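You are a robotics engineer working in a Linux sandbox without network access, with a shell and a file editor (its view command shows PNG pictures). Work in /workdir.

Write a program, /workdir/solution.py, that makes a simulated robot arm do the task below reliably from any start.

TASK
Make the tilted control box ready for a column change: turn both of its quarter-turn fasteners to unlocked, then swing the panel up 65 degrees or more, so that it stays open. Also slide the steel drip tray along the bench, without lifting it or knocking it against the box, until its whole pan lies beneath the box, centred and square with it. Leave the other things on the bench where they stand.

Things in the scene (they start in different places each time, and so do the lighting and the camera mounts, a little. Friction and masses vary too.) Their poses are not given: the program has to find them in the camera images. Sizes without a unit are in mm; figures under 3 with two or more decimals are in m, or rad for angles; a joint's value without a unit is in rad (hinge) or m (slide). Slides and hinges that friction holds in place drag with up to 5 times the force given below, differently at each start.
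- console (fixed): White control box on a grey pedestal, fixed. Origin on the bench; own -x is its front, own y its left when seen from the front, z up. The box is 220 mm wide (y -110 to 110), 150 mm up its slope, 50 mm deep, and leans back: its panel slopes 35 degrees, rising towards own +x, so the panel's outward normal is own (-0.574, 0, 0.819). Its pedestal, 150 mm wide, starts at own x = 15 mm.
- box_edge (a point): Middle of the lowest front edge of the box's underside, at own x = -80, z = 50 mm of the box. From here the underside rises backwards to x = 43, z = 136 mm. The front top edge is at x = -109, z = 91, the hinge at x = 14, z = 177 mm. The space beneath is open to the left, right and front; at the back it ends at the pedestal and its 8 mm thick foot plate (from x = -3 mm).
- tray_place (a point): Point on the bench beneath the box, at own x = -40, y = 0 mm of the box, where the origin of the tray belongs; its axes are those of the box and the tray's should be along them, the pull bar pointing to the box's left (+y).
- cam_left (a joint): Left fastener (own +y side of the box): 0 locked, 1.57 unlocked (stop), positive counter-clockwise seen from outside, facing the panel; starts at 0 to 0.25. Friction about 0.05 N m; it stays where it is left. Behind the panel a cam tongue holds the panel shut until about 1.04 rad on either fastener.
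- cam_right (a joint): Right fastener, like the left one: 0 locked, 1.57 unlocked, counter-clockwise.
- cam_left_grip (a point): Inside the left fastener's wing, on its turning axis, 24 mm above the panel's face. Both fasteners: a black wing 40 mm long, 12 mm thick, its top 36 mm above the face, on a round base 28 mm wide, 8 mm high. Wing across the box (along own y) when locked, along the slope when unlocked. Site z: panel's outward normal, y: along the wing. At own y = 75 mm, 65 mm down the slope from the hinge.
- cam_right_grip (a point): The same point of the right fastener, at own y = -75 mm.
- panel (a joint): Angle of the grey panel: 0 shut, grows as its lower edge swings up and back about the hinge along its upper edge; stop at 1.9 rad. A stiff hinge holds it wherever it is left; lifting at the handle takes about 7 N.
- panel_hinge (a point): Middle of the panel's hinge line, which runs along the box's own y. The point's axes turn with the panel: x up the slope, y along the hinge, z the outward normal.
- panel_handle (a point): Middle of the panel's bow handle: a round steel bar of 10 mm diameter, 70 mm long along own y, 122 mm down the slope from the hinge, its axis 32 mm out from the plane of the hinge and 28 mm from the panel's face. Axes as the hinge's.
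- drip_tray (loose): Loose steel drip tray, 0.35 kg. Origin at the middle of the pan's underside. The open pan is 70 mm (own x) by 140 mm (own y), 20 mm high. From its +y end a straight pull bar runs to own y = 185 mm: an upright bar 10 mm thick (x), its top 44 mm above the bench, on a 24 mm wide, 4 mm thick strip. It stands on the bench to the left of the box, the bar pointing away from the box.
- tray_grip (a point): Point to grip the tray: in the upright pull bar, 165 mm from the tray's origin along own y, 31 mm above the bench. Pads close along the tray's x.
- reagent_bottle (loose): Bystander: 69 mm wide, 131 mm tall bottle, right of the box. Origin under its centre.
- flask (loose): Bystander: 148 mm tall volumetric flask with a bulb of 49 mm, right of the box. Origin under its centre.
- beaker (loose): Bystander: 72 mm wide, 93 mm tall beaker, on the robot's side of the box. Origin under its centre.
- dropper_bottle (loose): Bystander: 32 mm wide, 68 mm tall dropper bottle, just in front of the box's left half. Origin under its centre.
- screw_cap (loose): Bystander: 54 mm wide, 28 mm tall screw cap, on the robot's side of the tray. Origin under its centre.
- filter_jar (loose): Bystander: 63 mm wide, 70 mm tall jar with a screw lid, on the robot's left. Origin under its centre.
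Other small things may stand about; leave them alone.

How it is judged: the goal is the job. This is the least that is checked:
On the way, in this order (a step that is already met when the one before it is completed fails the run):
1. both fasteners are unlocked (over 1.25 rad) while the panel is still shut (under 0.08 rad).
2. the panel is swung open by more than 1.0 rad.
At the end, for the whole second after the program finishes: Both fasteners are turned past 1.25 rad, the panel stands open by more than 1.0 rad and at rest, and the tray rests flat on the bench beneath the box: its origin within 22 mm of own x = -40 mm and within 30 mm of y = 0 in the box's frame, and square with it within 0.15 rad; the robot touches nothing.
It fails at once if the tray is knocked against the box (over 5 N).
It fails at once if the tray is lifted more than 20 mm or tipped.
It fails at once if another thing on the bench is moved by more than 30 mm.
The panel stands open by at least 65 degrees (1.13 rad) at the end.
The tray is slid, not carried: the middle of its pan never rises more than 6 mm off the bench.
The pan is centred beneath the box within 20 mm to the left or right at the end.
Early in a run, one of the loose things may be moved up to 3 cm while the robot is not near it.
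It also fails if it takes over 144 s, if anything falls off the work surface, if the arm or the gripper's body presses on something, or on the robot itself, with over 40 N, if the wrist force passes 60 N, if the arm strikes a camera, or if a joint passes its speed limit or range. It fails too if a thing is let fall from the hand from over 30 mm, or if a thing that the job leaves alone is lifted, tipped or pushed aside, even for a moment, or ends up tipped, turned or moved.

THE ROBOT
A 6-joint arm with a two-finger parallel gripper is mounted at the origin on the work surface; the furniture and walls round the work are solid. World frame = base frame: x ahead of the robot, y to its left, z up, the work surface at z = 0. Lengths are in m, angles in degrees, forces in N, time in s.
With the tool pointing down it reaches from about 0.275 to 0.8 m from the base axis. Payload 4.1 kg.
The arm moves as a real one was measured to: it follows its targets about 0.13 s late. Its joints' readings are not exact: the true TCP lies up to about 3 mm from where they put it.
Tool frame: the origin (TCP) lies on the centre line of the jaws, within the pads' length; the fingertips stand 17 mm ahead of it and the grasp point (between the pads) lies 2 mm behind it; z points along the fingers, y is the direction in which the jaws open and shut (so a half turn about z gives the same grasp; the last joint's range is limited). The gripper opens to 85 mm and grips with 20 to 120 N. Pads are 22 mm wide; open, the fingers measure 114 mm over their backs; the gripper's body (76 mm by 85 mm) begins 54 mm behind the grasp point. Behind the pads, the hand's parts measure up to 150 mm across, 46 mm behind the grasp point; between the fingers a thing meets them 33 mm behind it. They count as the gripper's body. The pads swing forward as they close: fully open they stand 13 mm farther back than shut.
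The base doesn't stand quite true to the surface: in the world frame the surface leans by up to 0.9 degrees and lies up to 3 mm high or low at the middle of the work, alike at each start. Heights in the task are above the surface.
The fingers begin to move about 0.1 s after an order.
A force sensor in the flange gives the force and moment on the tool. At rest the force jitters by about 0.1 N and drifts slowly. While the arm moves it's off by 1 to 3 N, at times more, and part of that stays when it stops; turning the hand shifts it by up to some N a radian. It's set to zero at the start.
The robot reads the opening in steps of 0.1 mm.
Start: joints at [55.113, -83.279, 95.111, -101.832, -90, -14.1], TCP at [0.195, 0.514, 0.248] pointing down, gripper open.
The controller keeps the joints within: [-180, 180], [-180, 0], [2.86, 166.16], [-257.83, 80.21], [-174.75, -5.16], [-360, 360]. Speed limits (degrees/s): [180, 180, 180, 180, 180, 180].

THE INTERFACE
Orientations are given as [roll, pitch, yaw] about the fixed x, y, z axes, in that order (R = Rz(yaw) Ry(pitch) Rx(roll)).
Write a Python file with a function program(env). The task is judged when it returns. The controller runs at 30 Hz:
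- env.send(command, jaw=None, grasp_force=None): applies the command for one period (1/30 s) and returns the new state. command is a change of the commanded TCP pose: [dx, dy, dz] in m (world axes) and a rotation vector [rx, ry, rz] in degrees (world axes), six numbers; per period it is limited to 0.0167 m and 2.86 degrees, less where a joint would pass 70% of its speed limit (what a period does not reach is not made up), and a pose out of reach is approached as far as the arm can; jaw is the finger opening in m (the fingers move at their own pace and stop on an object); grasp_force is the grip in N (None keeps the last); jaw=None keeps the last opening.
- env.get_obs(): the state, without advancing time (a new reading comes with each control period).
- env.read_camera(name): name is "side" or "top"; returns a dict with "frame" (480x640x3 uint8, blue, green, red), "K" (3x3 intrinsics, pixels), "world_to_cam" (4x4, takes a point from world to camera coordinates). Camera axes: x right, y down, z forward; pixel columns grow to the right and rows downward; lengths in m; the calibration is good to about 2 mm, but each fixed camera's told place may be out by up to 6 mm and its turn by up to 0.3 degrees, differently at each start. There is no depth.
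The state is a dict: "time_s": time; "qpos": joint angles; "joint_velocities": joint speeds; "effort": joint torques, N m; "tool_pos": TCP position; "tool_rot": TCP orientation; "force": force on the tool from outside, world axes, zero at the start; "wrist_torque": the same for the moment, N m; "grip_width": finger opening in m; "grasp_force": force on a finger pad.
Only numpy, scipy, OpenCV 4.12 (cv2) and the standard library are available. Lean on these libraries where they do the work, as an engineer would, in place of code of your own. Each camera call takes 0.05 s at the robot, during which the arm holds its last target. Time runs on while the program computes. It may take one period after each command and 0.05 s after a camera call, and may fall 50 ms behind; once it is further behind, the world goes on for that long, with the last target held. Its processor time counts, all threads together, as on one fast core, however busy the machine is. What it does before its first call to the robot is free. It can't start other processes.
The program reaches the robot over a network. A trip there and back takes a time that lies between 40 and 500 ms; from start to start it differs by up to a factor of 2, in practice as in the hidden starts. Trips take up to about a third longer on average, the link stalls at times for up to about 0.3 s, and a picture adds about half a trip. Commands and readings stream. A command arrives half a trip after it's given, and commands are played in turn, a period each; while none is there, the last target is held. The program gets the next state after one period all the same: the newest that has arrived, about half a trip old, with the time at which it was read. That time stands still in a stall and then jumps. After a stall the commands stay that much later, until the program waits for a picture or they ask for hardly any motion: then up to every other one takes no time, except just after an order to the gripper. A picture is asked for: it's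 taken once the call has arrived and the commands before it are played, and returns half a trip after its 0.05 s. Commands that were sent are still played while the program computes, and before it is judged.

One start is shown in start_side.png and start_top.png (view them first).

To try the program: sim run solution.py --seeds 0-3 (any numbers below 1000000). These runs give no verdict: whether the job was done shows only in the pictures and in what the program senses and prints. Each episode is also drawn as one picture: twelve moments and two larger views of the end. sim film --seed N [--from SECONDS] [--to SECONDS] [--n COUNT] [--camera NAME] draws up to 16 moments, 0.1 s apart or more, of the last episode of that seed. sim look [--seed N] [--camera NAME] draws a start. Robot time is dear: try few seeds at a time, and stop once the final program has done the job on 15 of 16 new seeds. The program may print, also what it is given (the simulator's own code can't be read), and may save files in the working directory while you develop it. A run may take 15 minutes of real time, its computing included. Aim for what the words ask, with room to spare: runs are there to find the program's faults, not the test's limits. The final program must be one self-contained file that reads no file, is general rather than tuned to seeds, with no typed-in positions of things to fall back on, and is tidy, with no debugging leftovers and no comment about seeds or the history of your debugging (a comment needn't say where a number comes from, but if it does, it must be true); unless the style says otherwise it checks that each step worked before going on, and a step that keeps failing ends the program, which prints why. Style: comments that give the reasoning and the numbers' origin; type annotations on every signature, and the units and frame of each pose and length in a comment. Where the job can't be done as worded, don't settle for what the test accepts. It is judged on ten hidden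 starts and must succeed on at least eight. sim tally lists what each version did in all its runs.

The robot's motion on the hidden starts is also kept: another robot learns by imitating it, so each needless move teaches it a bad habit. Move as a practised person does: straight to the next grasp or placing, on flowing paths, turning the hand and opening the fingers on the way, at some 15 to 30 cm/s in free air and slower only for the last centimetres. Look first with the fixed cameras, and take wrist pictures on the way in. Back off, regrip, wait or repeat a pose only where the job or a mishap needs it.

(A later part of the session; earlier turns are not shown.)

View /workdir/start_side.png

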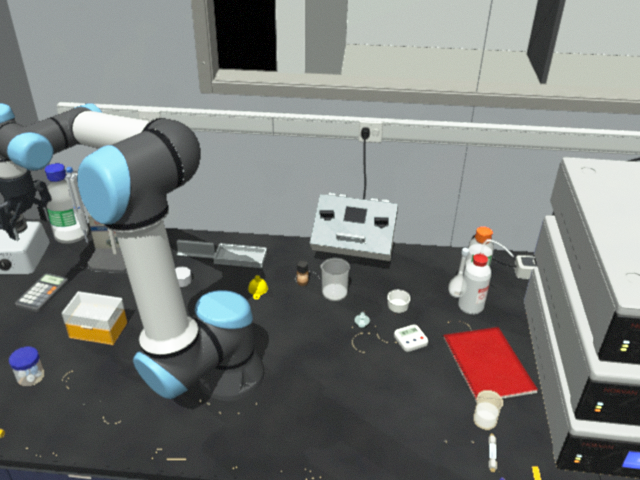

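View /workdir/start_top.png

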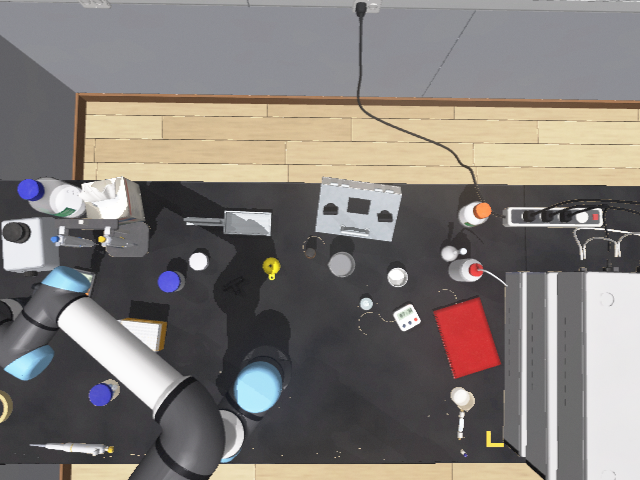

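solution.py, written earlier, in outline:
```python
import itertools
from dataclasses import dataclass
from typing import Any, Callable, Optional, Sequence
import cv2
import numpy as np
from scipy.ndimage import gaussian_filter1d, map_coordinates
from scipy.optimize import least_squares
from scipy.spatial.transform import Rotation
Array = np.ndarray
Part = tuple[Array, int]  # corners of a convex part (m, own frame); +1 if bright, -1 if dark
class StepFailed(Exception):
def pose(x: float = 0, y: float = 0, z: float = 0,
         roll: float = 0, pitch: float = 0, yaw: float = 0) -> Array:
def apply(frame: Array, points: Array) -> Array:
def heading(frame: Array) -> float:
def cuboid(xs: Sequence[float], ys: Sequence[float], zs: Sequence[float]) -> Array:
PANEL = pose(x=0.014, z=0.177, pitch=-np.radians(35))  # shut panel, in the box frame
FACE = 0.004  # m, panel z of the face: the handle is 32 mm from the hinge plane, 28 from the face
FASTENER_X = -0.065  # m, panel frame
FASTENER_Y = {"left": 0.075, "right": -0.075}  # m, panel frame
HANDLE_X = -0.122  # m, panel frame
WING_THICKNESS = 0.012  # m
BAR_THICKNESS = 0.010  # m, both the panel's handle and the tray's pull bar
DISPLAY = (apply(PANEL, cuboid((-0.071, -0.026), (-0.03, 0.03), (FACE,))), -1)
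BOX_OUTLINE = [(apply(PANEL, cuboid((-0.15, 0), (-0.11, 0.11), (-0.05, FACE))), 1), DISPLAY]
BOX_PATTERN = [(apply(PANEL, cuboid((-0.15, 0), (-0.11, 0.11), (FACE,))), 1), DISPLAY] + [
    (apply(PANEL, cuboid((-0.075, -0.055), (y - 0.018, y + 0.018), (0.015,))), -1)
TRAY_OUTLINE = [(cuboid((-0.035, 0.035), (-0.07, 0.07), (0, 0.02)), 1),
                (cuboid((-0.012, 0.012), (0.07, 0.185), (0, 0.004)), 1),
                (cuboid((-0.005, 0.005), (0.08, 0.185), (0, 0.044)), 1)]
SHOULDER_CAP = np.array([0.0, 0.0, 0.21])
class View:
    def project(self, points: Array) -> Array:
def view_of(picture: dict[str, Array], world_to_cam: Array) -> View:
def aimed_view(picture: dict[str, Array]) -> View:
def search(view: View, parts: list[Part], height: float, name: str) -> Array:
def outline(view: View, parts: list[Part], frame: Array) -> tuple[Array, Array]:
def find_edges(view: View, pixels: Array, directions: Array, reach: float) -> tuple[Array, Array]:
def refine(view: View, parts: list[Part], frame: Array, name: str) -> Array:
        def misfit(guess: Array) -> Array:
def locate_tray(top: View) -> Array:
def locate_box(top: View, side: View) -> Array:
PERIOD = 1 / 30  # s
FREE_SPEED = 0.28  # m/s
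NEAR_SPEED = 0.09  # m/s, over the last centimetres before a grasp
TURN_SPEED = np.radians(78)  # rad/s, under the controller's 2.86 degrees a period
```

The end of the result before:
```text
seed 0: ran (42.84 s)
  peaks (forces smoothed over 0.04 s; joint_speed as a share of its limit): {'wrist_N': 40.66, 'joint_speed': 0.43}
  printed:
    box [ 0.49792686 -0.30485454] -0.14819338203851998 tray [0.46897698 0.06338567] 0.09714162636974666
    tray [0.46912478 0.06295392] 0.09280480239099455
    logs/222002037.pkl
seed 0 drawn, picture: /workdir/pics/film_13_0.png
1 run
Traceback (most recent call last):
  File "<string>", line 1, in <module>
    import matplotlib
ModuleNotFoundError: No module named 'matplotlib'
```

View /workdir/pics/film_13_0.png

```bash
cd /workdir; cat > show.py <<'E'
import pickle,sys,glob,numpy as np
from solution import pose
from scipy.spatial.transform import Rotation as R
np.set_printoptions(precision=1,suppress=True,linewidth=200,floatmode='fixed')
f=sys.argv[1] if sys.argv[1]!='-' else sorted(glob.glob('logs/*'))[-1]
st=int(sys.argv[2]); only=sys.argv[3:]
log,pics,marks=pickle.load(open(f,'rb')); M=dict(marks)
o=log[0][3]; p=o['tool_pos'].copy(); r=R.from_euler('xyz',o['tool_rot'],degrees=True); cur=''
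for i,(c,j,g,o) in enumerate(log):
    p=p+c[:3]; r=R.from_rotvec(c[3:],degrees=True)*r
    if i in M: cur=M[i]; print('--',cur,o['time_s'])
    if i%st==0 and (not only or any(cur.startswith(x) for x in only)):
        m=R.from_euler('xyz',o['tool_rot'],degrees=True)
        print(i,f"{o['time_s']:.2f}",o['tool_pos']*1e3,'e',m.inv().apply(o['tool_pos']-p)*1e3,'r',(r.inv()*m).as_rotvec(degrees=True),'F',m.inv().apply(o['force']),'T',m.inv().apply(o['wrist_torque'])*10,f"w{o['grip_width']*1e3:.1f} g{o['grasp_force']:.0f}")
E
python3 show.py - 6
```

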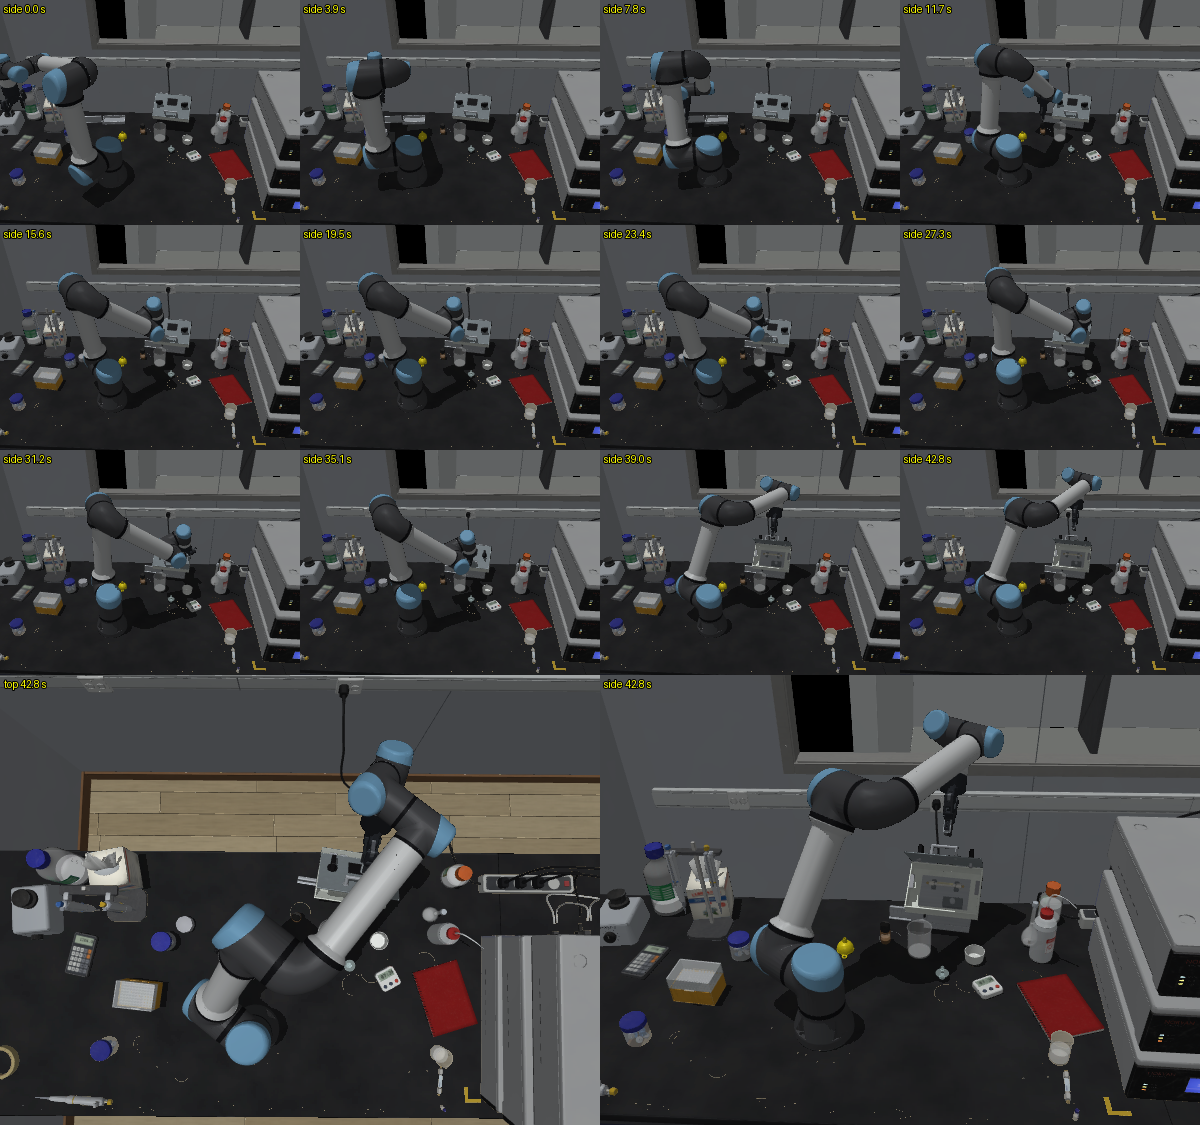

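```text
0 1.35 [195.2 514.2 248.3] e [ 0.0 -0.0  0.0] r [0.0 0.0 0.0] F [-0.3  0.4 -0.2] T [-0.0  0.1  0.1] w85.4 g0
6 1.60 [195.2 514.2 248.3] e [ 9.4 -3.6 -0.0] r [-0.0  0.0  0.0] F [ 0.2 -0.1  0.4] T [-0.0 -0.0 -0.0] w85.4 g0
12 1.78 [195.2 514.2 248.3] e [ 44.3 -16.8   0.0] r [ 0.0  0.0 -0.0] F [-0.2 -0.5  0.2] T [-0.1 -0.0  0.1] w85.4 g0
18 1.97 [195.2 514.2 248.3] e [ 95.9 -36.5  -0.0] r [0.0 0.0 0.0] F [ 0.1  0.3 -0.1] T [0.0 0.2 0.0] w85.4 g0
24 2.17 [195.2 508.8 248.2] e [141.0 -59.2  -1.5] r [ 0.0 -0.0  0.5] F [ 1.3 -1.2  0.8] T [0.5 1.2 0.0] w61.4 g0
30 2.37 [195.3 480.5 248.3] e [155.6 -86.1  -7.5] r [ 0.0 -0.0  2.6] F [ 0.8 -1.7  1.2] T [ 0.4  1.0 -0.0] w40.0 g0
36 2.56 [195.6 431.9 248.6] e [ 132.0 -118.3  -19.1] r [ 0.0 -0.0  6.6] F [ 0.6 -0.6 -0.6] T [0.2 0.3 0.0] w40.0 g0
42 2.82 [200.5 361.5 247.2] e [  68.7 -141.7  -32.4] r [-0.0 -0.0 11.2] F [-1.4  1.1  0.0] T [-1.4 -3.1 -0.0] w40.0 g0
48 2.96 [206.5 337.1 245.4] e [  38.1 -179.1  -47.8] r [-0.0  0.0 16.0] F [ 0.8 -2.1 -0.7] T [1.4 0.6 0.0] w40.0 g0
54 3.21 [241.1 282.8 235.2] e [  -1.8 -177.2  -62.9] r [-0.0  0.0 17.5] F [-1.8 -1.7  0.1] T [ 0.7 -0.9  0.0] w40.0 g0
60 3.41 [286.6 255.8 221.9] e [  -7.8 -162.4  -89.2] r [-0.0  0.0 16.5] F [-1.4 -3.2 -0.4] T [ 0.8 -0.7 -0.1] w40.0 g0
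66 3.56 [325.5 246.5 210.4] e [  -0.8 -128.2 -110.3] r [-0.0  0.0 13.0] F [-2.6 -0.4  0.9] T [ 0.6 -0.4 -0.2] w40.0 g0
72 3.77 [379.4 239.5 190.2] e [  6.3 -73.6 -97.2] r [-0.0  0.0  7.5] F [-1.2 -1.6 -0.6] T [ 0.2 -0.4 -0.1] w40.0 g0
-- tray down 4.7917
78 4.92 [452.7 230.6  93.0] e [ 0.1 -0.1 -3.9] r [ 0.0 -0.0 -0.0] F [ 0.0 -3.2 -0.3] T [ 1.1  0.0 -0.0] w40.0 g0
84 5.13 [452.7 230.6  93.0] e [  0.4  -0.7 -28.7] r [ 0.0 -0.0 -0.2] F [ 0.0 -3.3 -0.6] T [ 1.1  0.0 -0.1] w40.0 g0
90 5.30 [452.7 230.6  93.0] e [  0.4  -0.8 -48.1] r [-0.0 -0.0 -0.2] F [ 0.4 -2.9 -0.2] T [ 1.2  0.1 -0.0] w40.0 g0
96 5.53 [452.7 230.6  91.8] e [  0.4  -0.8 -58.6] r [-0.0  0.0 -0.2] F [-0.5 -3.1 -0.5] T [ 1.0 -0.1 -0.1] w40.0 g0
-- tray close 5.6417
102 5.71 [453.3 230.5  80.5] e [  0.3  -0.1 -47.5] r [-0.1  0.0 -0.1] F [-1.1 -1.9 -1.7] T [ 0.6  0.1 -0.1] w40.0 g0
108 5.92 [453.5 230.2  55.0] e [  0.0  -0.0 -22.0] r [ 0.0 -0.0 -0.0] F [ 0.2 -2.0 -1.1] T [0.9 0.2 0.0] w40.0 g0
114 6.12 [453.5 230.2  37.9] e [-0.0 -0.1 -4.9] r [ 0.0 -0.0 -0.0] F [ 0.4 -3.0  0.6] T [ 0.9 -0.1 -0.1] w40.0 g0
120 6.34 [453.5 230.2  33.1] e [-0.0 -0.1 -0.1] r [ 0.0 -0.0  0.0] F [ 0.5 -2.5  0.3] T [0.9 0.1 0.0] w28.0 g0
126 6.52 [453.7 230.3  33.1] e [ 0.0  0.1 -0.1] r [-0.0  0.0 -0.0] F [ 0.6 -2.5 -1.1] T [-1.4  0.3 -0.3] w9.2 g42
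132 6.73 [453.7 230.3  33.1] e [ 0.0  0.1 -0.1] r [-0.0  0.0 -0.0] F [ 0.6 -2.4 -1.8] T [-1.0  0.4 -0.1] w9.2 g42
-- slide 7.7833
138 7.78 [453.7 230.3  33.1] e [ 0.1  0.2 -0.1] r [-0.0  0.0 -0.0] F [ 0.8 -2.5 -0.9] T [-1.0  0.5 -0.2] w9.2 g42
144 7.94 [453.7 230.3  33.1] e [ 9.8  1.7 -0.1] r [-0.0  0.0 -0.2] F [ 1.0 -2.5 -1.5] T [-0.9  0.5 -0.2] w9.2 g42
150 8.16 [453.7 230.3  33.1] e [33.5  0.5 -0.1] r [-0.0  0.0 -1.4] F [ 0.8 -2.5 -1.5] T [-1.1  0.5 -0.3] w9.2 g42
156 8.38 [453.7 230.1  33.2] e [56.6 -5.5 -0.1] r [-0.0  0.0 -3.5] F [ 2.1 -3.0 -1.6] T [-0.7  2.8 -0.3] w9.2 g42
162 8.55 [453.2 224.3  33.1] e [ 73.3 -14.6  -0.1] r [-0.0  0.0 -5.9] F [ 2.6 -2.8 -0.5] T [-0.9  3.9 -0.5] w9.2 g42
168 8.72 [454.5 207.4  33.2] e [ 78.5 -24.3  -0.2] r [-0.0  0.0 -7.7] F [ 2.2 -1.8 -2.8] T [-0.5  3.2 -0.4] w9.2 g42
174 8.98 [462.3 180.9  33.4] e [ 73.2 -29.2  -0.4] r [-0.1  0.0 -7.9] F [ 2.2 -3.9 -6.4] T [ 0.2  4.9 -0.2] w9.2 g42
180 9.17 [471.2 160.9  33.5] e [ 75.0 -30.1  -0.5] r [-0.1  0.0 -7.7] F [ 2.7 -2.9 -7.3] T [ 0.6  5.9 -0.1] w9.2 g42
186 9.38 [481.8 139.3  33.7] e [ 76.1 -25.0  -0.7] r [-0.1  0.0 -6.2] F [  3.3  -3.5 -10.6] T [ 1.3  7.4 -0.1] w9.2 g43
192 9.57 [492.0 117.6  33.9] e [ 78.1 -15.0  -0.8] r [-0.2  0.1 -3.9] F [  4.1  -2.8 -12.7] T [ 1.5  8.9 -0.1] w9.2 g43
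198 9.78 [500.2  95.0  34.0] e [80.1 -6.2 -1.0] r [-0.2  0.1 -1.8] F [  4.5  -2.6 -14.7] T [ 0.7 10.0 -0.2] w9.2 g43
204 9.96 [504.4  74.3  34.2] e [84.0 -0.8 -1.1] r [-0.2  0.1 -0.5] F [  4.3  -3.1 -15.4] T [-0.3 10.9 -0.4] w9.2 g44
210 10.18 [503.2  48.6  34.2] e [82.3  1.1 -1.1] r [-0.2  0.0 -0.1] F [  5.3  -1.8 -16.3] T [-1.7 11.2 -0.5] w9.2 g44
216 10.36 [500.2  26.9  34.3] e [84.4  1.3 -1.2] r [-0.2  0.0 -0.0] F [  3.0  -1.3 -18.0] T [-1.5 10.5 -0.5] w9.2 g44
222 10.57 [496.7   2.9  34.3] e [84.2  1.3 -1.3] r [-0.3  0.0 -0.0] F [  5.0  -1.7 -19.8] T [-1.3 13.0 -0.5] w9.2 g44
228 10.76 [493.5 -18.8  34.4] e [85.7  1.5 -1.4] r [-0.3  0.0 -0.0] F [  4.6  -2.8 -22.4] T [-0.8 13.9 -0.4] w9.2 g44
234 10.97 [489.7 -44.6  34.5] e [76.4  1.5 -1.5] r [-0.3  0.0 -0.0] F [  5.4  -1.2 -22.6] T [-1.0 14.8 -0.4] w9.2 g45
240 11.18 [486.1 -69.4  34.6] e [62.8  1.6 -1.5] r [-0.3 -0.0 -0.0] F [  7.0  -2.4 -22.4] T [-0.9 15.6 -0.3] w9.2 g45
246 11.35 [483.2 -89.2  34.6] e [43.1  1.6 -1.6] r [-0.3 -0.0 -0.0] F [  6.8  -2.6 -25.2] T [-0.5 16.3 -0.4] w9.2 g45
252 11.57 [ 479.9 -111.3   34.7] e [20.8  1.6 -1.7] r [-0.3 -0.0 -0.0] F [  7.2  -1.9 -25.5] T [-0.8 16.8 -0.3] w9.2 g45
258 11.78 [ 477.5 -127.1   34.7] e [ 4.8  1.6 -1.7] r [-0.3 -0.0 -0.0] F [  6.3  -1.3 -27.1] T [-0.7 16.5 -0.3] w9.2 g45
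-- release 11.9167
264 11.97 [ 476.9 -131.6   34.7] e [ 0.2  1.6 -1.7] r [-0.3 -0.0 -0.0] F [  6.8  -0.7 -26.5] T [-0.9 17.5 -0.3] w9.2 g45
270 12.16 [ 476.8 -131.8   34.7] e [ 0.0  1.6 -1.7] r [-0.3 -0.0 -0.0] F [  7.5  -1.2 -26.6] T [-0.8 17.5 -0.2] w9.2 g45
276 12.38 [ 476.8 -131.8   34.7] e [ 0.0  1.6 -1.7] r [-0.3 -0.0 -0.0] F [  7.5  -1.2 -26.2] T [-0.8 17.7 -0.3] w9.2 g45
-- to left 12.4083
282 12.53 [ 476.6 -131.8   34.5] e [-0.0  1.3  5.1] r [1.0 0.0 0.2] F [ 2.2 -1.8  0.3] T [ 0.4  0.5 -0.0] w11.7 g0
288 12.71 [ 475.3 -131.6   33.0] e [ 0.0  0.0 39.2] r [7.3 0.4 1.4] F [ 0.6 -1.1  0.1] T [0.3 0.1 0.1] w35.7 g0
294 12.95 [ 475.3 -131.6   33.0] e [-0.0 -0.0 93.3] r [17.4  1.0  3.3] F [ 0.6 -1.5  0.3] T [ 0.4  0.2 -0.0] w36.0 g0
300 13.16 [ 475.2 -131.6   35.0] e [  1.4  -0.4 147.2] r [27.5  1.7  5.2] F [ 0.4 -0.9  0.7] T [0.4 0.2 0.0] w36.0 g0
306 13.38 [ 475.3 -131.6   59.9] e [ 33.8   3.6 159.3] r [29.6  1.8  5.7] F [-0.1 -1.0  2.5] T [ 1.6  0.0 -0.1] w36.0 g0
312 13.58 [ 475.6 -131.8  108.3] e [ 79.6  12.4 107.8] r [20.9  1.3  4.0] F [ 0.0 -1.7  1.0] T [ 4.3  0.2 -0.2] w36.0 g0
318 13.75 [ 475.5 -132.0  154.6] e [91.2 17.6 41.4] r [12.2  0.8  2.4] F [ 1.3 -2.1 -0.2] T [6.6 1.1 0.0] w36.0 g0
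324 13.97 [ 463.1 -149.0  208.3] e [ 70.9  31.6 -24.8] r [2.2 0.3 0.4] F [ 0.9 -1.0 -5.3] T [ 8.3  2.3 -0.0] w36.0 g0
330 14.13 [ 441.2 -181.5  217.4] e [ 36.4  20.2 -45.8] r [0.3 0.0 0.0] F [ 0.3 -2.6 -1.3] T [10.3  0.8  0.0] w36.0 g0
-- close 14.1667
336 14.38 [ 433.9 -216.1  195.7] e [  3.1   2.0 -29.2] r [ 0.0 -0.0  0.0] F [-1.8 -2.0 -0.2] T [10.6  0.3 -0.0] w36.0 g0
342 14.53 [ 440.0 -220.0  183.8] e [  0.3   0.3 -15.6] r [ 0.0 -0.0  0.0] F [ 0.4 -1.6 -1.0] T [10.2  1.1  0.1] w36.0 g0
348 14.77 [ 447.9 -221.5  171.6] e [ 0.1 -0.1 -1.0] r [0.0 0.0 0.0] F [ 0.5 -1.5 -0.3] T [10.0  1.3 -0.0] w36.0 g0
354 14.96 [ 448.7 -221.6  170.9] e [ 0.0  0.1 -0.1] r [-0.0  0.0 -0.0] F [-0.3  9.5 -1.3] T [-23.2  -0.3  -1.1] w14.1 g7
360 15.18 [ 449.3 -221.6  171.6] e [ 0.0  1.0 -0.3] r [-0.1 -0.0 -0.1] F [-0.8  8.6  5.7] T [-18.5  -1.2  -1.5] w11.5 g25
366 15.33 [ 449.3 -221.6  171.6] e [-0.0  1.0 -0.3] r [-0.1 -0.0 -0.1] F [-0.8  8.5  5.9] T [-18.4  -1.4  -1.3] w11.5 g25
-- probe 15.5083
372 15.57 [ 449.3 -221.6  171.6] e [ 0.0  0.5 -0.3] r [-0.1 -0.0 -0.1] F [-1.1  8.6  5.5] T [-18.4  -1.4  -1.4] w11.5 g25
378 15.78 [ 449.3 -221.6  171.7] e [ 0.0  0.5 -0.3] r [-0.1 -0.0 -0.1] F [-0.9  8.6  6.1] T [-18.5  -1.3  -1.4] w11.5 g25
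384 15.97 [ 449.3 -221.6  171.6] e [ 0.0 -0.0 -0.3] r [-0.1 -0.0 -0.1] F [-0.5  8.2  5.7] T [-18.4  -1.3  -1.4] w11.5 g25
390 16.18 [ 449.4 -221.7  171.7] e [-0.0 -0.4 -0.3] r [-0.1 -0.0 -0.1] F [0.1 4.1 1.0] T [-7.2  1.4 -1.6] w11.5 g25
396 16.38 [ 449.5 -221.6  171.7] e [-0.0 -0.3 -0.2] r [-0.1 -0.0 -0.1] F [0.2 2.8 0.2] T [-4.7  2.3 -1.6] w11.5 g25
402 16.57 [ 449.6 -221.7  171.8] e [-0.0  0.3 -0.2] r [-0.1 -0.0 -0.0] F [ 2.1 -0.7 -4.6] T [ 6.9  5.6 -1.8] w11.5 g26
408 16.77 [ 449.8 -221.7  171.8] e [-0.0  1.0 -0.1] r [-0.0 -0.0 -0.0] F [ 2.9 -5.6 -9.9] T [19.2  8.8 -1.7] w11.5 g27
414 16.93 [ 449.8 -221.7  171.8] e [-0.0  1.0 -0.1] r [-0.0 -0.0 -0.0] F [  3.1  -5.7 -10.2] T [20.1  9.4 -1.8] w11.5 g27
420 17.18 [ 449.6 -221.7  171.8] e [-0.1  1.3 -0.2] r [-0.0 -0.0 -0.0] F [ 1.3 -1.3 -5.2] T [ 7.9  4.7 -1.6] w11.5 g26
426 17.38 [ 449.5 -221.7  171.7] e [-0.1  1.7 -0.2] r [-0.1 -0.0 -0.0] F [-0.0  3.2 -0.1] T [-3.2  1.6 -1.6] w11.5 g25
432 17.57 [ 449.4 -221.7  171.7] e [-0.1  1.6 -0.3] r [-0.1 -0.0 -0.1] F [-0.7  4.8  2.5] T [-9.9 -0.1 -1.6] w11.5 g25
438 17.78 [ 449.3 -221.7  171.7] e [-0.0  2.0 -0.3] r [-0.1 -0.0 -0.1] F [-1.5  7.7  6.3] T [-17.6  -2.4  -1.3] w11.5 g25
444 17.97 [ 449.1 -221.7  171.6] e [-0.0  2.3 -0.3] r [-0.2 -0.0 -0.1] F [-2.7 12.0 11.0] T [-28.7  -5.4  -1.3] w11.5 g24
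450 18.18 [ 449.0 -221.7  171.6] e [-0.0  2.2 -0.4] r [-0.2 -0.0 -0.1] F [-3.3 14.8 14.2] T [-36.0  -7.1  -1.2] w11.5 g24
456 18.36 [ 448.9 -221.7  171.5] e [-0.0  1.6 -0.4] r [-0.2 -0.0 -0.1] F [-3.9 17.3 16.9] T [-42.5  -9.4  -1.2] w11.5 g23
462 18.51 [ 448.8 -221.7  171.5] e [-0.0  1.0 -0.4] r [-0.2 -0.0 -0.1] F [-4.2 18.8 18.0] T [-46.4 -10.2  -1.2] w11.5 g23
468 18.76 [ 448.7 -221.7  171.5] e [-0.0  0.9 -0.5] r [-0.3 -0.0 -0.1] F [-5.0 21.9 22.0] T [-54.9 -12.6  -1.0] w11.5 g23
474 18.97 [ 448.9 -221.6  171.5] e [ 0.0  0.6 -0.4] r [-0.2 -0.0 -0.1] F [-3.7 18.0 17.5] T [-44.2  -8.9  -1.2] w11.5 g24
-- turn 19.0917
480 19.18 [ 449.0 -221.6  171.6] e [-0.0  0.7 -0.3] r [-0.2 -0.0 -0.1] F [-3.0 14.0 12.6] T [-33.0  -5.9  -1.2] w11.5 g24
486 19.37 [ 449.1 -221.6  171.6] e [-0.0  0.8 -0.3] r [-0.2 -0.0  1.0] F [-2.3 11.4 10.8] T [-27.3  -4.4  -1.4] w11.5 g24
492 19.57 [ 449.3 -221.6  171.6] e [-0.0  1.0 -0.3] r [-0.1 -0.0  6.5] F [-1.3  9.1  6.5] T [-18.8  -1.4  -1.4] w11.5 g25
498 19.74 [ 449.3 -221.6  171.7] e [-0.0  1.0 -0.3] r [-0.1 -0.0 13.3] F [-0.6  7.8  4.1] T [-16.6   0.0  -1.5] w11.0 g47
504 19.98 [ 449.3 -221.7  171.7] e [-0.0  1.0 -0.3] r [-0.1 -0.0 19.5] F [-1.3  8.5  4.4] T [-18.2  -1.3   1.9] w11.0 g47
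510 20.15 [ 449.3 -221.7  171.7] e [-0.1  1.1 -0.3] r [-0.2 -0.1 23.7] F [-2.1  9.8  5.6] T [-21.0  -3.1   2.0] w11.0 g46
516 20.37 [ 449.4 -221.7  171.9] e [-0.2  1.2 -0.4] r [-0.2 -0.1 24.2] F [-4.9 10.3  7.7] T [-26.5  -8.7   2.0] w11.0 g46
522 20.57 [ 449.5 -221.6  172.0] e [-0.4  1.3 -0.4] r [-0.2 -0.1 24.0] F [-5.8 12.0 11.3] T [-31.4 -14.6   2.1] w11.0 g46
528 20.77 [ 449.7 -221.6  172.1] e [-0.6  1.4 -0.4] r [-0.2 -0.1 24.2] F [-7.4 11.7 13.1] T [-34.8 -20.6   2.2] w11.0 g45
534 20.94 [ 449.8 -221.5  172.2] e [-0.8  1.5 -0.4] r [-0.2 -0.2 25.1] F [-10.5  11.8  15.2] T [-37.2 -26.3   2.1] w11.0 g45
540 21.18 [ 449.9 -221.4  172.3] e [-1.0  1.6 -0.4] r [-0.2 -0.2 23.6] F [-12.8  12.7  16.4] T [-38.7 -34.1   2.2] w11.0 g45
546 21.38 [ 450.1 -221.3  172.4] e [-1.2  1.7 -0.5] r [-0.2 -0.2 23.9] F [-14.8  12.4  17.5] T [-39.3 -40.1   2.4] w11.0 g45
552 21.52 [ 450.1 -221.2  172.4] e [-1.4  1.7 -0.5] r [-0.2 -0.3 25.6] F [-14.9  11.8  18.1] T [-39.1 -44.2   2.4] w11.0 g45
558 21.77 [ 450.3 -221.1  172.5] e [-1.6  1.7 -0.5] r [-0.2 -0.3 23.3] F [-17.6  12.5  17.0] T [-38.7 -48.7   2.3] w11.0 g45
564 21.98 [ 450.4 -220.9  172.6] e [-1.9  1.7 -0.5] r [-0.2 -0.3 18.0] F [-18.5   9.6  16.4] T [-37.1 -53.6   2.5] w11.0 g45
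570 22.15 [ 450.4 -220.8  172.6] e [-2.0  1.6 -0.5] r [-0.2 -0.3 11.9] F [-18.6   9.4  16.0] T [-36.6 -55.6   2.4] w11.0 g45
576 22.38 [ 450.5 -220.6  172.6] e [-2.3  1.5 -0.4] r [-0.2 -0.4  4.2] F [-20.1   8.9  14.6] T [-34.7 -60.0   2.5] w11.0 g45
582 22.58 [ 450.5 -220.5  172.6] e [-2.4  1.5 -0.4] r [-0.2 -0.4  0.5] F [-20.5   7.0  13.7] T [-32.9 -61.9   2.4] w11.0 g45
588 22.78 [ 450.5 -220.5  172.6] e [-2.4  1.5 -0.4] r [-0.2 -0.4 -0.1] F [-20.6   6.9  14.5] T [-32.7 -62.2   2.5] w11.0 g45
-- release 22.8333
594 22.92 [ 450.5 -220.5  172.6] e [-2.4  1.5 -0.4] r [-0.2 -0.4 -0.2] F [-20.7   7.2  14.0] T [-32.6 -62.2   2.4] w11.0 g45
600 23.18 [ 450.5 -220.5  172.6] e [-2.4  1.5 -0.4] r [-0.2 -0.4 -0.2] F [-20.7   7.1  13.8] T [-32.7 -62.2   2.4] w11.0 g45
-- to right 23.375
606 23.38 [ 450.5 -220.5  172.6] e [-2.4  1.5 -0.4] r [-0.2 -0.4 -0.2] F [-20.4   7.4  14.1] T [-32.6 -62.2   2.5] w11.0 g45
612 23.57 [ 448.8 -221.5  170.9] e [-0.1  0.2 10.1] r [-0.0 -0.0 -0.0] F [ 5.5 -7.1  0.4] T [ 2.6 11.6  0.4] w25.6 g0
618 23.77 [ 448.6 -221.6  170.8] e [ 0.0  9.4 40.4] r [-0.0  0.0 -5.2] F [ 5.8 -7.5  0.3] T [ 2.6 11.4  0.5] w36.0 g0
624 23.98 [ 448.5 -221.7  170.9] e [ 0.0 37.1 44.9] r [  0.0   0.0 -20.6] F [ 5.8 -7.6  0.4] T [ 2.5 11.5  0.4] w36.0 g0
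630 24.06 [ 448.0 -221.6  171.6] e [ 0.1 65.3 44.0] r [ -0.0   0.0 -36.2] F [ 6.6 -7.2  1.7] T [ 2.4 11.5  0.4] w36.0 g0
636 24.34 [ 432.0 -222.6  194.1] e [ 2.9 90.0 16.7] r [ -0.0   0.0 -49.9] F [ 4.8 -6.7 -1.2] T [ 1.3 11.3  0.3] w36.0 g0
642 24.57 [ 421.4 -235.4  206.7] e [ 17.2 102.5   1.3] r [  0.0  -0.0 -57.8] F [ 4.4 -5.6 -0.3] T [ 3.8 10.9  0.3] w36.0 g0
648 24.78 [ 418.1 -252.8  207.7] e [ 36.7 103.1  -8.0] r [ -0.0  -0.0 -60.6] F [ 5.3 -6.5 -1.7] T [ 4.8 10.5  0.3] w36.0 g0
654 24.97 [ 414.3 -277.8  207.8] e [ 49.4  74.5 -28.3] r [  0.0   0.0 -49.5] F [ 3.9 -5.8 -0.8] T [7.2 8.7 0.2] w36.0 g0
660 25.17 [ 410.1 -305.7  207.7] e [ 46.3  40.1 -43.6] r [  0.0   0.0 -33.9] F [ 1.1 -5.1  0.0] T [8.8 6.9 0.0] w36.0 g0
-- close 25.325
666 25.36 [ 406.1 -332.3  207.7] e [ 30.8  15.0 -44.9] r [  0.0  -0.0 -19.0] F [ 0.5 -4.2 -1.5] T [9.6 4.2 0.0] w36.0 g0
672 25.53 [ 405.2 -354.6  204.5] e [ 11.7   3.1 -40.9] r [-0.0 -0.0 -6.8] F [-1.4 -2.9  0.1] T [10.3  1.6 -0.1] w36.0 g0
678 25.73 [ 413.2 -367.0  190.2] e [  1.0   0.1 -23.7] r [ 0.0 -0.0 -0.7] F [-0.0 -3.1 -1.5] T [10.2  1.0  0.1] w36.0 g0
684 25.97 [ 424.2 -369.6  173.9] e [ 0.1 -0.1 -3.8] r [ 0.0  0.0 -0.0] F [-0.3 -1.6 -0.8] T [10.0  1.1 -0.0] w36.0 g0
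690 26.18 [ 426.4 -370.0  170.9] e [ 0.0 -0.0 -0.1] r [0.0 0.0 0.0] F [-0.0 -2.0  0.0] T [10.0  1.1 -0.1] w24.0 g0
696 26.38 [ 427.6 -370.4  172.3] e [-0.5  1.7 -0.5] r [-0.2 -0.1 -0.1] F [-9.4 15.2 12.7] T [-38.3 -24.1   0.0] w11.4 g25
702 26.57 [ 427.6 -370.4  172.3] e [-0.5  1.7 -0.5] r [-0.2 -0.1 -0.1] F [-9.4 15.6 12.5] T [-38.1 -24.0   0.0] w11.4 g25
-- turn 26.6333
708 26.78 [ 427.6 -370.4  172.3] e [-0.5  1.7 -0.5] r [-0.2 -0.1 -0.1] F [-9.6 15.9 12.7] T [-38.1 -24.1  -0.0] w11.4 g25
714 26.92 [ 427.6 -370.4  172.3] e [-0.5  1.7 -0.5] r [-0.2 -0.1  2.3] F [-9.3 15.6 12.7] T [-38.1 -24.1  -0.0] w11.4 g25
720 27.14 [ 427.6 -370.4  172.3] e [-0.5  1.7 -0.5] r [-0.2 -0.1  8.7] F [-9.5 15.3 12.8] T [-38.2 -24.1  -0.1] w11.4 g25
726 27.38 [ 427.6 -370.4  172.4] e [-0.5  1.8 -0.6] r [-0.2 -0.1 15.6] F [-8.3 15.1 10.5] T [-36.9 -22.1  -0.2] w11.0 g47
732 27.53 [ 427.6 -370.4  172.4] e [-0.5  1.8 -0.6] r [-0.2 -0.1 22.4] F [-8.3 15.4 10.5] T [-36.9 -22.1   0.2] w11.0 g47
738 27.76 [ 427.6 -370.4  172.4] e [-0.5  1.8 -0.6] r [-0.2 -0.2 27.4] F [-9.4 15.9 11.1] T [-38.9 -25.1   1.3] w11.0 g47
744 27.97 [ 427.8 -370.4  172.5] e [-0.8  1.9 -0.6] r [-0.2 -0.2 28.4] F [-13.3  16.2  13.7] T [-42.4 -32.2   1.4] w11.0 g46
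750 28.17 [ 427.9 -370.4  172.7] e [-1.0  2.1 -0.6] r [-0.2 -0.2 28.4] F [-14.4  17.8  16.4] T [-44.8 -39.9   1.4] w11.0 g46
756 28.37 [ 428.1 -370.3  172.8] e [-1.3  2.2 -0.6] r [-0.2 -0.3 28.4] F [-18.1  17.1  16.6] T [-45.8 -48.0   1.5] w11.0 g46
762 28.42 [ 428.2 -370.3  172.9] e [-1.4  2.2 -0.7] r [-0.2 -0.3 33.6] F [-18.9  16.2  16.4] T [-45.8 -49.8   1.5] w11.0 g46
768 28.75 [ 428.5 -370.2  173.1] e [-1.8  2.3 -0.7] r [-0.2 -0.4 29.0] F [-23.2  14.7  18.2] T [-44.7 -61.4   1.5] w11.0 g45
774 28.93 [ 428.6 -370.0  173.2] e [-2.1  2.3 -0.7] r [-0.2 -0.4 29.8] F [-25.5  14.6  19.8] T [-43.1 -66.7   1.5] w11.0 g45
780 29.18 [ 428.8 -369.9  173.3] e [-2.4  2.3 -0.7] r [-0.2 -0.4 29.2] F [-26.8  12.2  19.9] T [-40.7 -72.2   1.5] w11.0 g45
786 29.38 [ 429.0 -369.7  173.4] e [-2.7  2.2 -0.7] r [-0.1 -0.5 27.4] F [-27.4  10.6  18.7] T [-38.2 -76.2   1.6] w11.0 g45
792 29.54 [ 429.1 -369.6  173.5] e [-3.0  2.1 -0.7] r [-0.1 -0.5 22.4] F [-26.3  11.3  16.7] T [-37.2 -77.1   1.6] w11.0 g46
798 29.73 [ 429.2 -369.4  173.5] e [-3.3  2.0 -0.6] r [-0.1 -0.5 15.8] F [-28.2   9.7  15.1] T [-35.2 -80.4   1.6] w11.0 g46
804 29.97 [ 429.4 -369.1  173.6] e [-3.6  1.8 -0.6] r [-0.1 -0.5  7.8] F [-29.5   8.8  13.2] T [-32.7 -83.4   1.6] w11.0 g46
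810 30.15 [ 429.5 -368.9  173.6] e [-3.8  1.7 -0.6] r [-0.1 -0.5  2.3] F [-29.6   6.8  10.2] T [-31.1 -85.4   1.5] w11.0 g46
816 30.33 [ 429.5 -368.9  173.6] e [-3.9  1.6 -0.6] r [-0.1 -0.5  0.0] F [-29.9   6.1  10.1] T [-30.0 -86.2   1.5] w11.0 g46
-- release 30.3333
822 30.57 [ 429.5 -368.9  173.6] e [-3.9  1.6 -0.6] r [-0.1 -0.5 -0.3] F [-30.0   5.9  10.7] T [-29.8 -86.3   1.5] w11.0 g46
828 30.76 [ 429.5 -368.9  173.6] e [-3.9  1.6 -0.6] r [-0.1 -0.5 -0.3] F [-30.3   6.2  10.5] T [-29.7 -86.4   1.5] w11.0 g46
-- to handle 30.8833
834 30.96 [ 429.5 -368.9  173.6] e [-3.9  1.6  0.3] r [-0.1 -0.5 -0.3] F [-30.4   5.9  10.4] T [-29.7 -86.3   1.5] w11.0 g46
840 31.16 [ 426.6 -369.9  170.9] e [-0.2 -0.0 19.4] r [-0.0 -0.0 -0.2] F [ 5.8 -6.1 -0.3] T [ 2.2 11.4  0.4] w35.1 g0
846 31.38 [ 426.5 -370.0  170.8] e [-7.0 -9.2 42.2] r [  0.0   0.0 -11.0] F [ 5.5 -6.2 -0.0] T [ 2.1 11.4  0.4] w36.0 g0
852 31.58 [ 425.9 -369.9  171.5] e [-16.8 -22.2  44.1] r [ -0.0   0.0 -26.6] F [ 6.1 -6.6  0.1] T [ 2.2 11.3  0.4] w36.0 g0
858 31.77 [ 419.1 -368.8  181.1] e [-26.6 -35.0  32.3] r [ -0.0   0.0 -42.1] F [ 5.2 -6.3  1.5] T [ 2.4 11.3  0.3] w36.0 g0
864 31.82 [ 415.9 -368.0  185.5] e [-36.6 -47.5  26.8] r [ -0.0   0.0 -57.3] F [ 4.4 -6.0  1.4] T [ 2.7 11.2  0.3] w36.0 g0
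870 32.12 [ 394.5 -349.9  200.3] e [-47.7 -32.7   0.3] r [  0.0  -0.0 -55.1] F [ 4.1 -5.9 -1.0] T [ 5.3 10.3  0.2] w36.0 g0
876 32.38 [ 389.5 -339.9  197.1] e [-55.1 -23.8 -10.3] r [  0.0  -0.0 -57.2] F [ 1.6 -6.3  0.6] T [6.7 8.6 0.1] w36.0 g0
882 32.54 [ 385.2 -329.8  193.0] e [-50.7 -11.1 -30.4] r [  0.0   0.0 -49.5] F [ 1.3 -5.2 -1.1] T [8.0 7.6 0.0] w36.0 g0
888 32.77 [ 378.4 -314.1  186.7] e [-33.5   3.0 -46.3] r [  0.0  -0.0 -32.1] F [ 0.4 -2.9 -0.0] T [ 9.4  5.2 -0.1] w36.0 g0
-- close 32.95
894 32.98 [ 372.8 -299.1  179.3] e [-14.9   6.1 -46.4] r [ -0.0  -0.0 -15.3] F [ 0.1 -2.6 -0.4] T [10.0  2.5 -0.1] w36.0 g0
900 33.13 [ 373.0 -290.9  170.0] e [ -5.0   3.1 -39.3] r [-0.0 -0.0 -5.6] F [ 1.1 -1.5  1.4] T [10.2  1.3  0.1] w36.0 g0
906 33.38 [ 383.6 -288.0  149.7] e [ -0.3   0.2 -16.9] r [-0.0 -0.0 -0.2] F [ 0.4 -1.3 -1.7] T [10.0  0.4  0.2] w36.0 g0
912 33.58 [ 391.7 -288.9  137.4] e [ 0.1 -0.1 -2.2] r [0.0 0.0 0.0] F [-0.3 -1.5  0.1] T [10.1 -0.1 -0.1] w36.0 g0
918 33.78 [ 393.0 -289.2  135.7] e [ 0.0 -0.0 -0.1] r [0.0 0.0 0.0] F [ 0.3 -1.5  0.1] T [9.9 0.1 0.1] w17.8 g0
924 33.98 [ 394.0 -289.3  136.8] e [ 0.0  1.4 -0.4] r [-0.2 -0.0 -0.1] F [-0.9 13.5  5.1] T [-27.1  -0.6  -1.2] w8.0 g63
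930 34.14 [ 394.0 -289.3  136.8] e [ 0.0  1.4 -0.4] r [-0.2 -0.0 -0.1] F [-1.0 13.6  4.9] T [-26.9  -0.5  -1.1] w8.0 g63
-- swing 34.2
936 34.37 [ 394.0 -289.3  136.8] e [0.0 0.7 2.0] r [-1.3 -0.0 -0.1] F [-0.8 13.8  4.7] T [-27.1  -0.7  -1.2] w8.0 g63
942 34.58 [ 394.0 -289.3  136.8] e [ 0.0 -3.5 13.3] r [-6.7 -0.0 -0.1] F [-1.0 13.7  5.1] T [-27.0  -0.7  -1.1] w8.0 g63
948 34.78 [ 394.0 -289.3  136.8] e [ 0.0 -9.0 24.7] r [-12.5  -0.0  -0.1] F [-0.7 13.7  5.1] T [-26.9  -0.6  -1.1] w8.0 g63
954 34.98 [ 393.6 -289.2  137.6] e [  0.1 -15.1  34.8] r [-17.7  -0.0  -0.1] F [-4.4 16.3 16.4] T [-37.1 -10.5  -1.2] w8.0 g62
960 35.12 [ 392.0 -289.1  142.5] e [ -0.0 -19.4  41.0] r [-20.9   0.0  -0.1] F [-3.8 15.0 16.0] T [-31.7  -7.8  -1.2] w8.0 g62
966 35.37 [ 388.6 -288.6  157.1] e [ -0.0 -18.1  39.1] r [-19.7   0.0  -0.0] F [-3.5 11.2 13.6] T [-22.0  -9.8  -1.4] w8.0 g62
972 35.57 [ 387.1 -288.3  169.3] e [ -0.1 -18.3  39.2] r [-19.6   0.0  -0.0] F [-5.7  8.7 13.7] T [-17.6 -11.4  -1.4] w8.0 g62
978 35.71 [ 386.7 -288.3  178.2] e [ -0.1 -20.7  42.3] r [-21.3   0.1  -0.0] F [-4.0  5.0 13.0] T [-13.5 -11.6  -1.5] w8.0 g63
984 35.97 [ 387.6 -288.4  194.2] e [ -0.1 -18.8  39.5] r [-19.5   0.1   0.0] F [-4.3  1.7 11.1] T [ -4.7 -11.0  -1.5] w8.0 g63
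990 36.16 [ 389.5 -288.7  206.0] e [ -0.1 -19.3  40.1] r [-19.7   0.1   0.0] F [-3.1 -3.5 11.2] T [ 3.8 -9.3 -1.4] w8.0 g63
996 36.33 [ 392.1 -289.1  216.1] e [ -0.1 -20.7  41.9] r [-20.6   0.1   0.0] F [-3.5 -6.3 10.2] T [12.7 -7.1 -1.5] w8.0 g63
1002 36.55 [ 396.9 -289.8  229.4] e [ -0.1 -20.0  40.7] r [-19.8   0.1  -0.0] F [ -1.2 -11.1   8.1] T [25.1 -3.3 -1.4] w8.0 g63
1008 36.78 [ 403.4 -290.7  242.6] e [ -0.1 -19.1  39.1] r [-18.9   0.1  -0.0] F [  1.4 -18.2   7.1] T [37.7  0.8 -1.1] w8.0 g63
1014 36.98 [ 409.8 -291.7  252.7] e [ -0.0 -19.4  39.1] r [-19.0   0.1  -0.0] F [  2.6 -21.4   5.7] T [46.7  4.2 -0.8] w8.0 g63
1020 37.18 [ 417.4 -292.8  262.5] e [  0.0 -14.2  30.5] r [-14.5   0.1  -0.0] F [  2.4 -24.2   6.0] T [51.3  6.5 -1.1] w8.0 g63
1026 37.38 [ 426.2 -294.0  271.9] e [ 0.1 -8.6 19.1] r [-8.8  0.1 -0.0] F [  3.4 -26.9   4.8] T [57.0  9.1 -0.9] w8.0 g64
1032 37.58 [ 435.4 -295.4  279.9] e [ 0.1 -4.3  7.8] r [-3.3  0.1 -0.1] F [  3.8 -28.6   4.9] T [61.6 11.1 -0.8] w8.0 g64
1038 37.74 [ 440.9 -296.2  284.0] e [ 0.2 -2.3  1.3] r [-0.3  0.0 -0.1] F [  4.5 -32.3   3.2] T [68.3 11.6 -0.8] w7.8 g64
-- release 37.975
1044 37.98 [ 441.8 -296.3  284.8] e [ 0.2 -2.1  0.1] r [ 0.2  0.0 -0.1] F [  4.4 -28.9   4.8] T [60.4 10.3 -0.7] w8.0 g64
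1050 38.17 [ 441.8 -296.3  284.8] e [ 0.2 -2.1  0.1] r [ 0.2  0.0 -0.1] F [  4.0 -28.0   4.9] T [58.8  9.7 -0.7] w8.0 g64
1056 38.38 [ 441.8 -296.3  284.8] e [ 0.2 -2.1  0.1] r [ 0.2  0.0 -0.1] F [  4.1 -27.8   5.1] T [58.7  9.7 -0.7] w8.0 g64
1062 38.58 [ 442.1 -296.3  284.7] e [ 0.2 -1.8  1.9] r [ 0.2  0.0 -0.0] F [ 1.2 -5.5  2.7] T [-2.6  2.5 -0.1] w11.5 g1
1068 38.78 [ 443.4 -296.7  283.5] e [-0.0 -0.0 24.9] r [-0.0  0.0  0.0] F [ 0.3 -1.7  1.0] T [-10.2  -0.0  -0.0] w36.0 g0
1074 38.96 [ 443.4 -296.7  283.5] e [-0.0 -0.0 48.0] r [-0.0  0.0 -0.0] F [ 0.6 -1.6  0.8] T [-10.1   0.0  -0.0] w36.0 g0
1080 39.17 [ 443.9 -296.7  284.0] e [ 0.0 -0.0 49.3] r [ 0.0  0.0 -0.0] F [ 0.8 -2.2  2.2] T [-10.2   0.1   0.0] w36.0 g0
1086 39.33 [ 450.4 -297.7  291.6] e [-0.0 -0.0 39.2] r [ 0.0  0.0 -0.0] F [ 2.2 -3.0  2.0] T [-10.2   0.4   0.1] w36.0 g0
1092 39.55 [ 469.3 -300.7  313.4] e [-0.1  0.1 10.2] r [-0.0 -0.0  0.0] F [ 0.2 -0.9  1.3] T [-10.3  -0.1  -0.0] w36.0 g0
```

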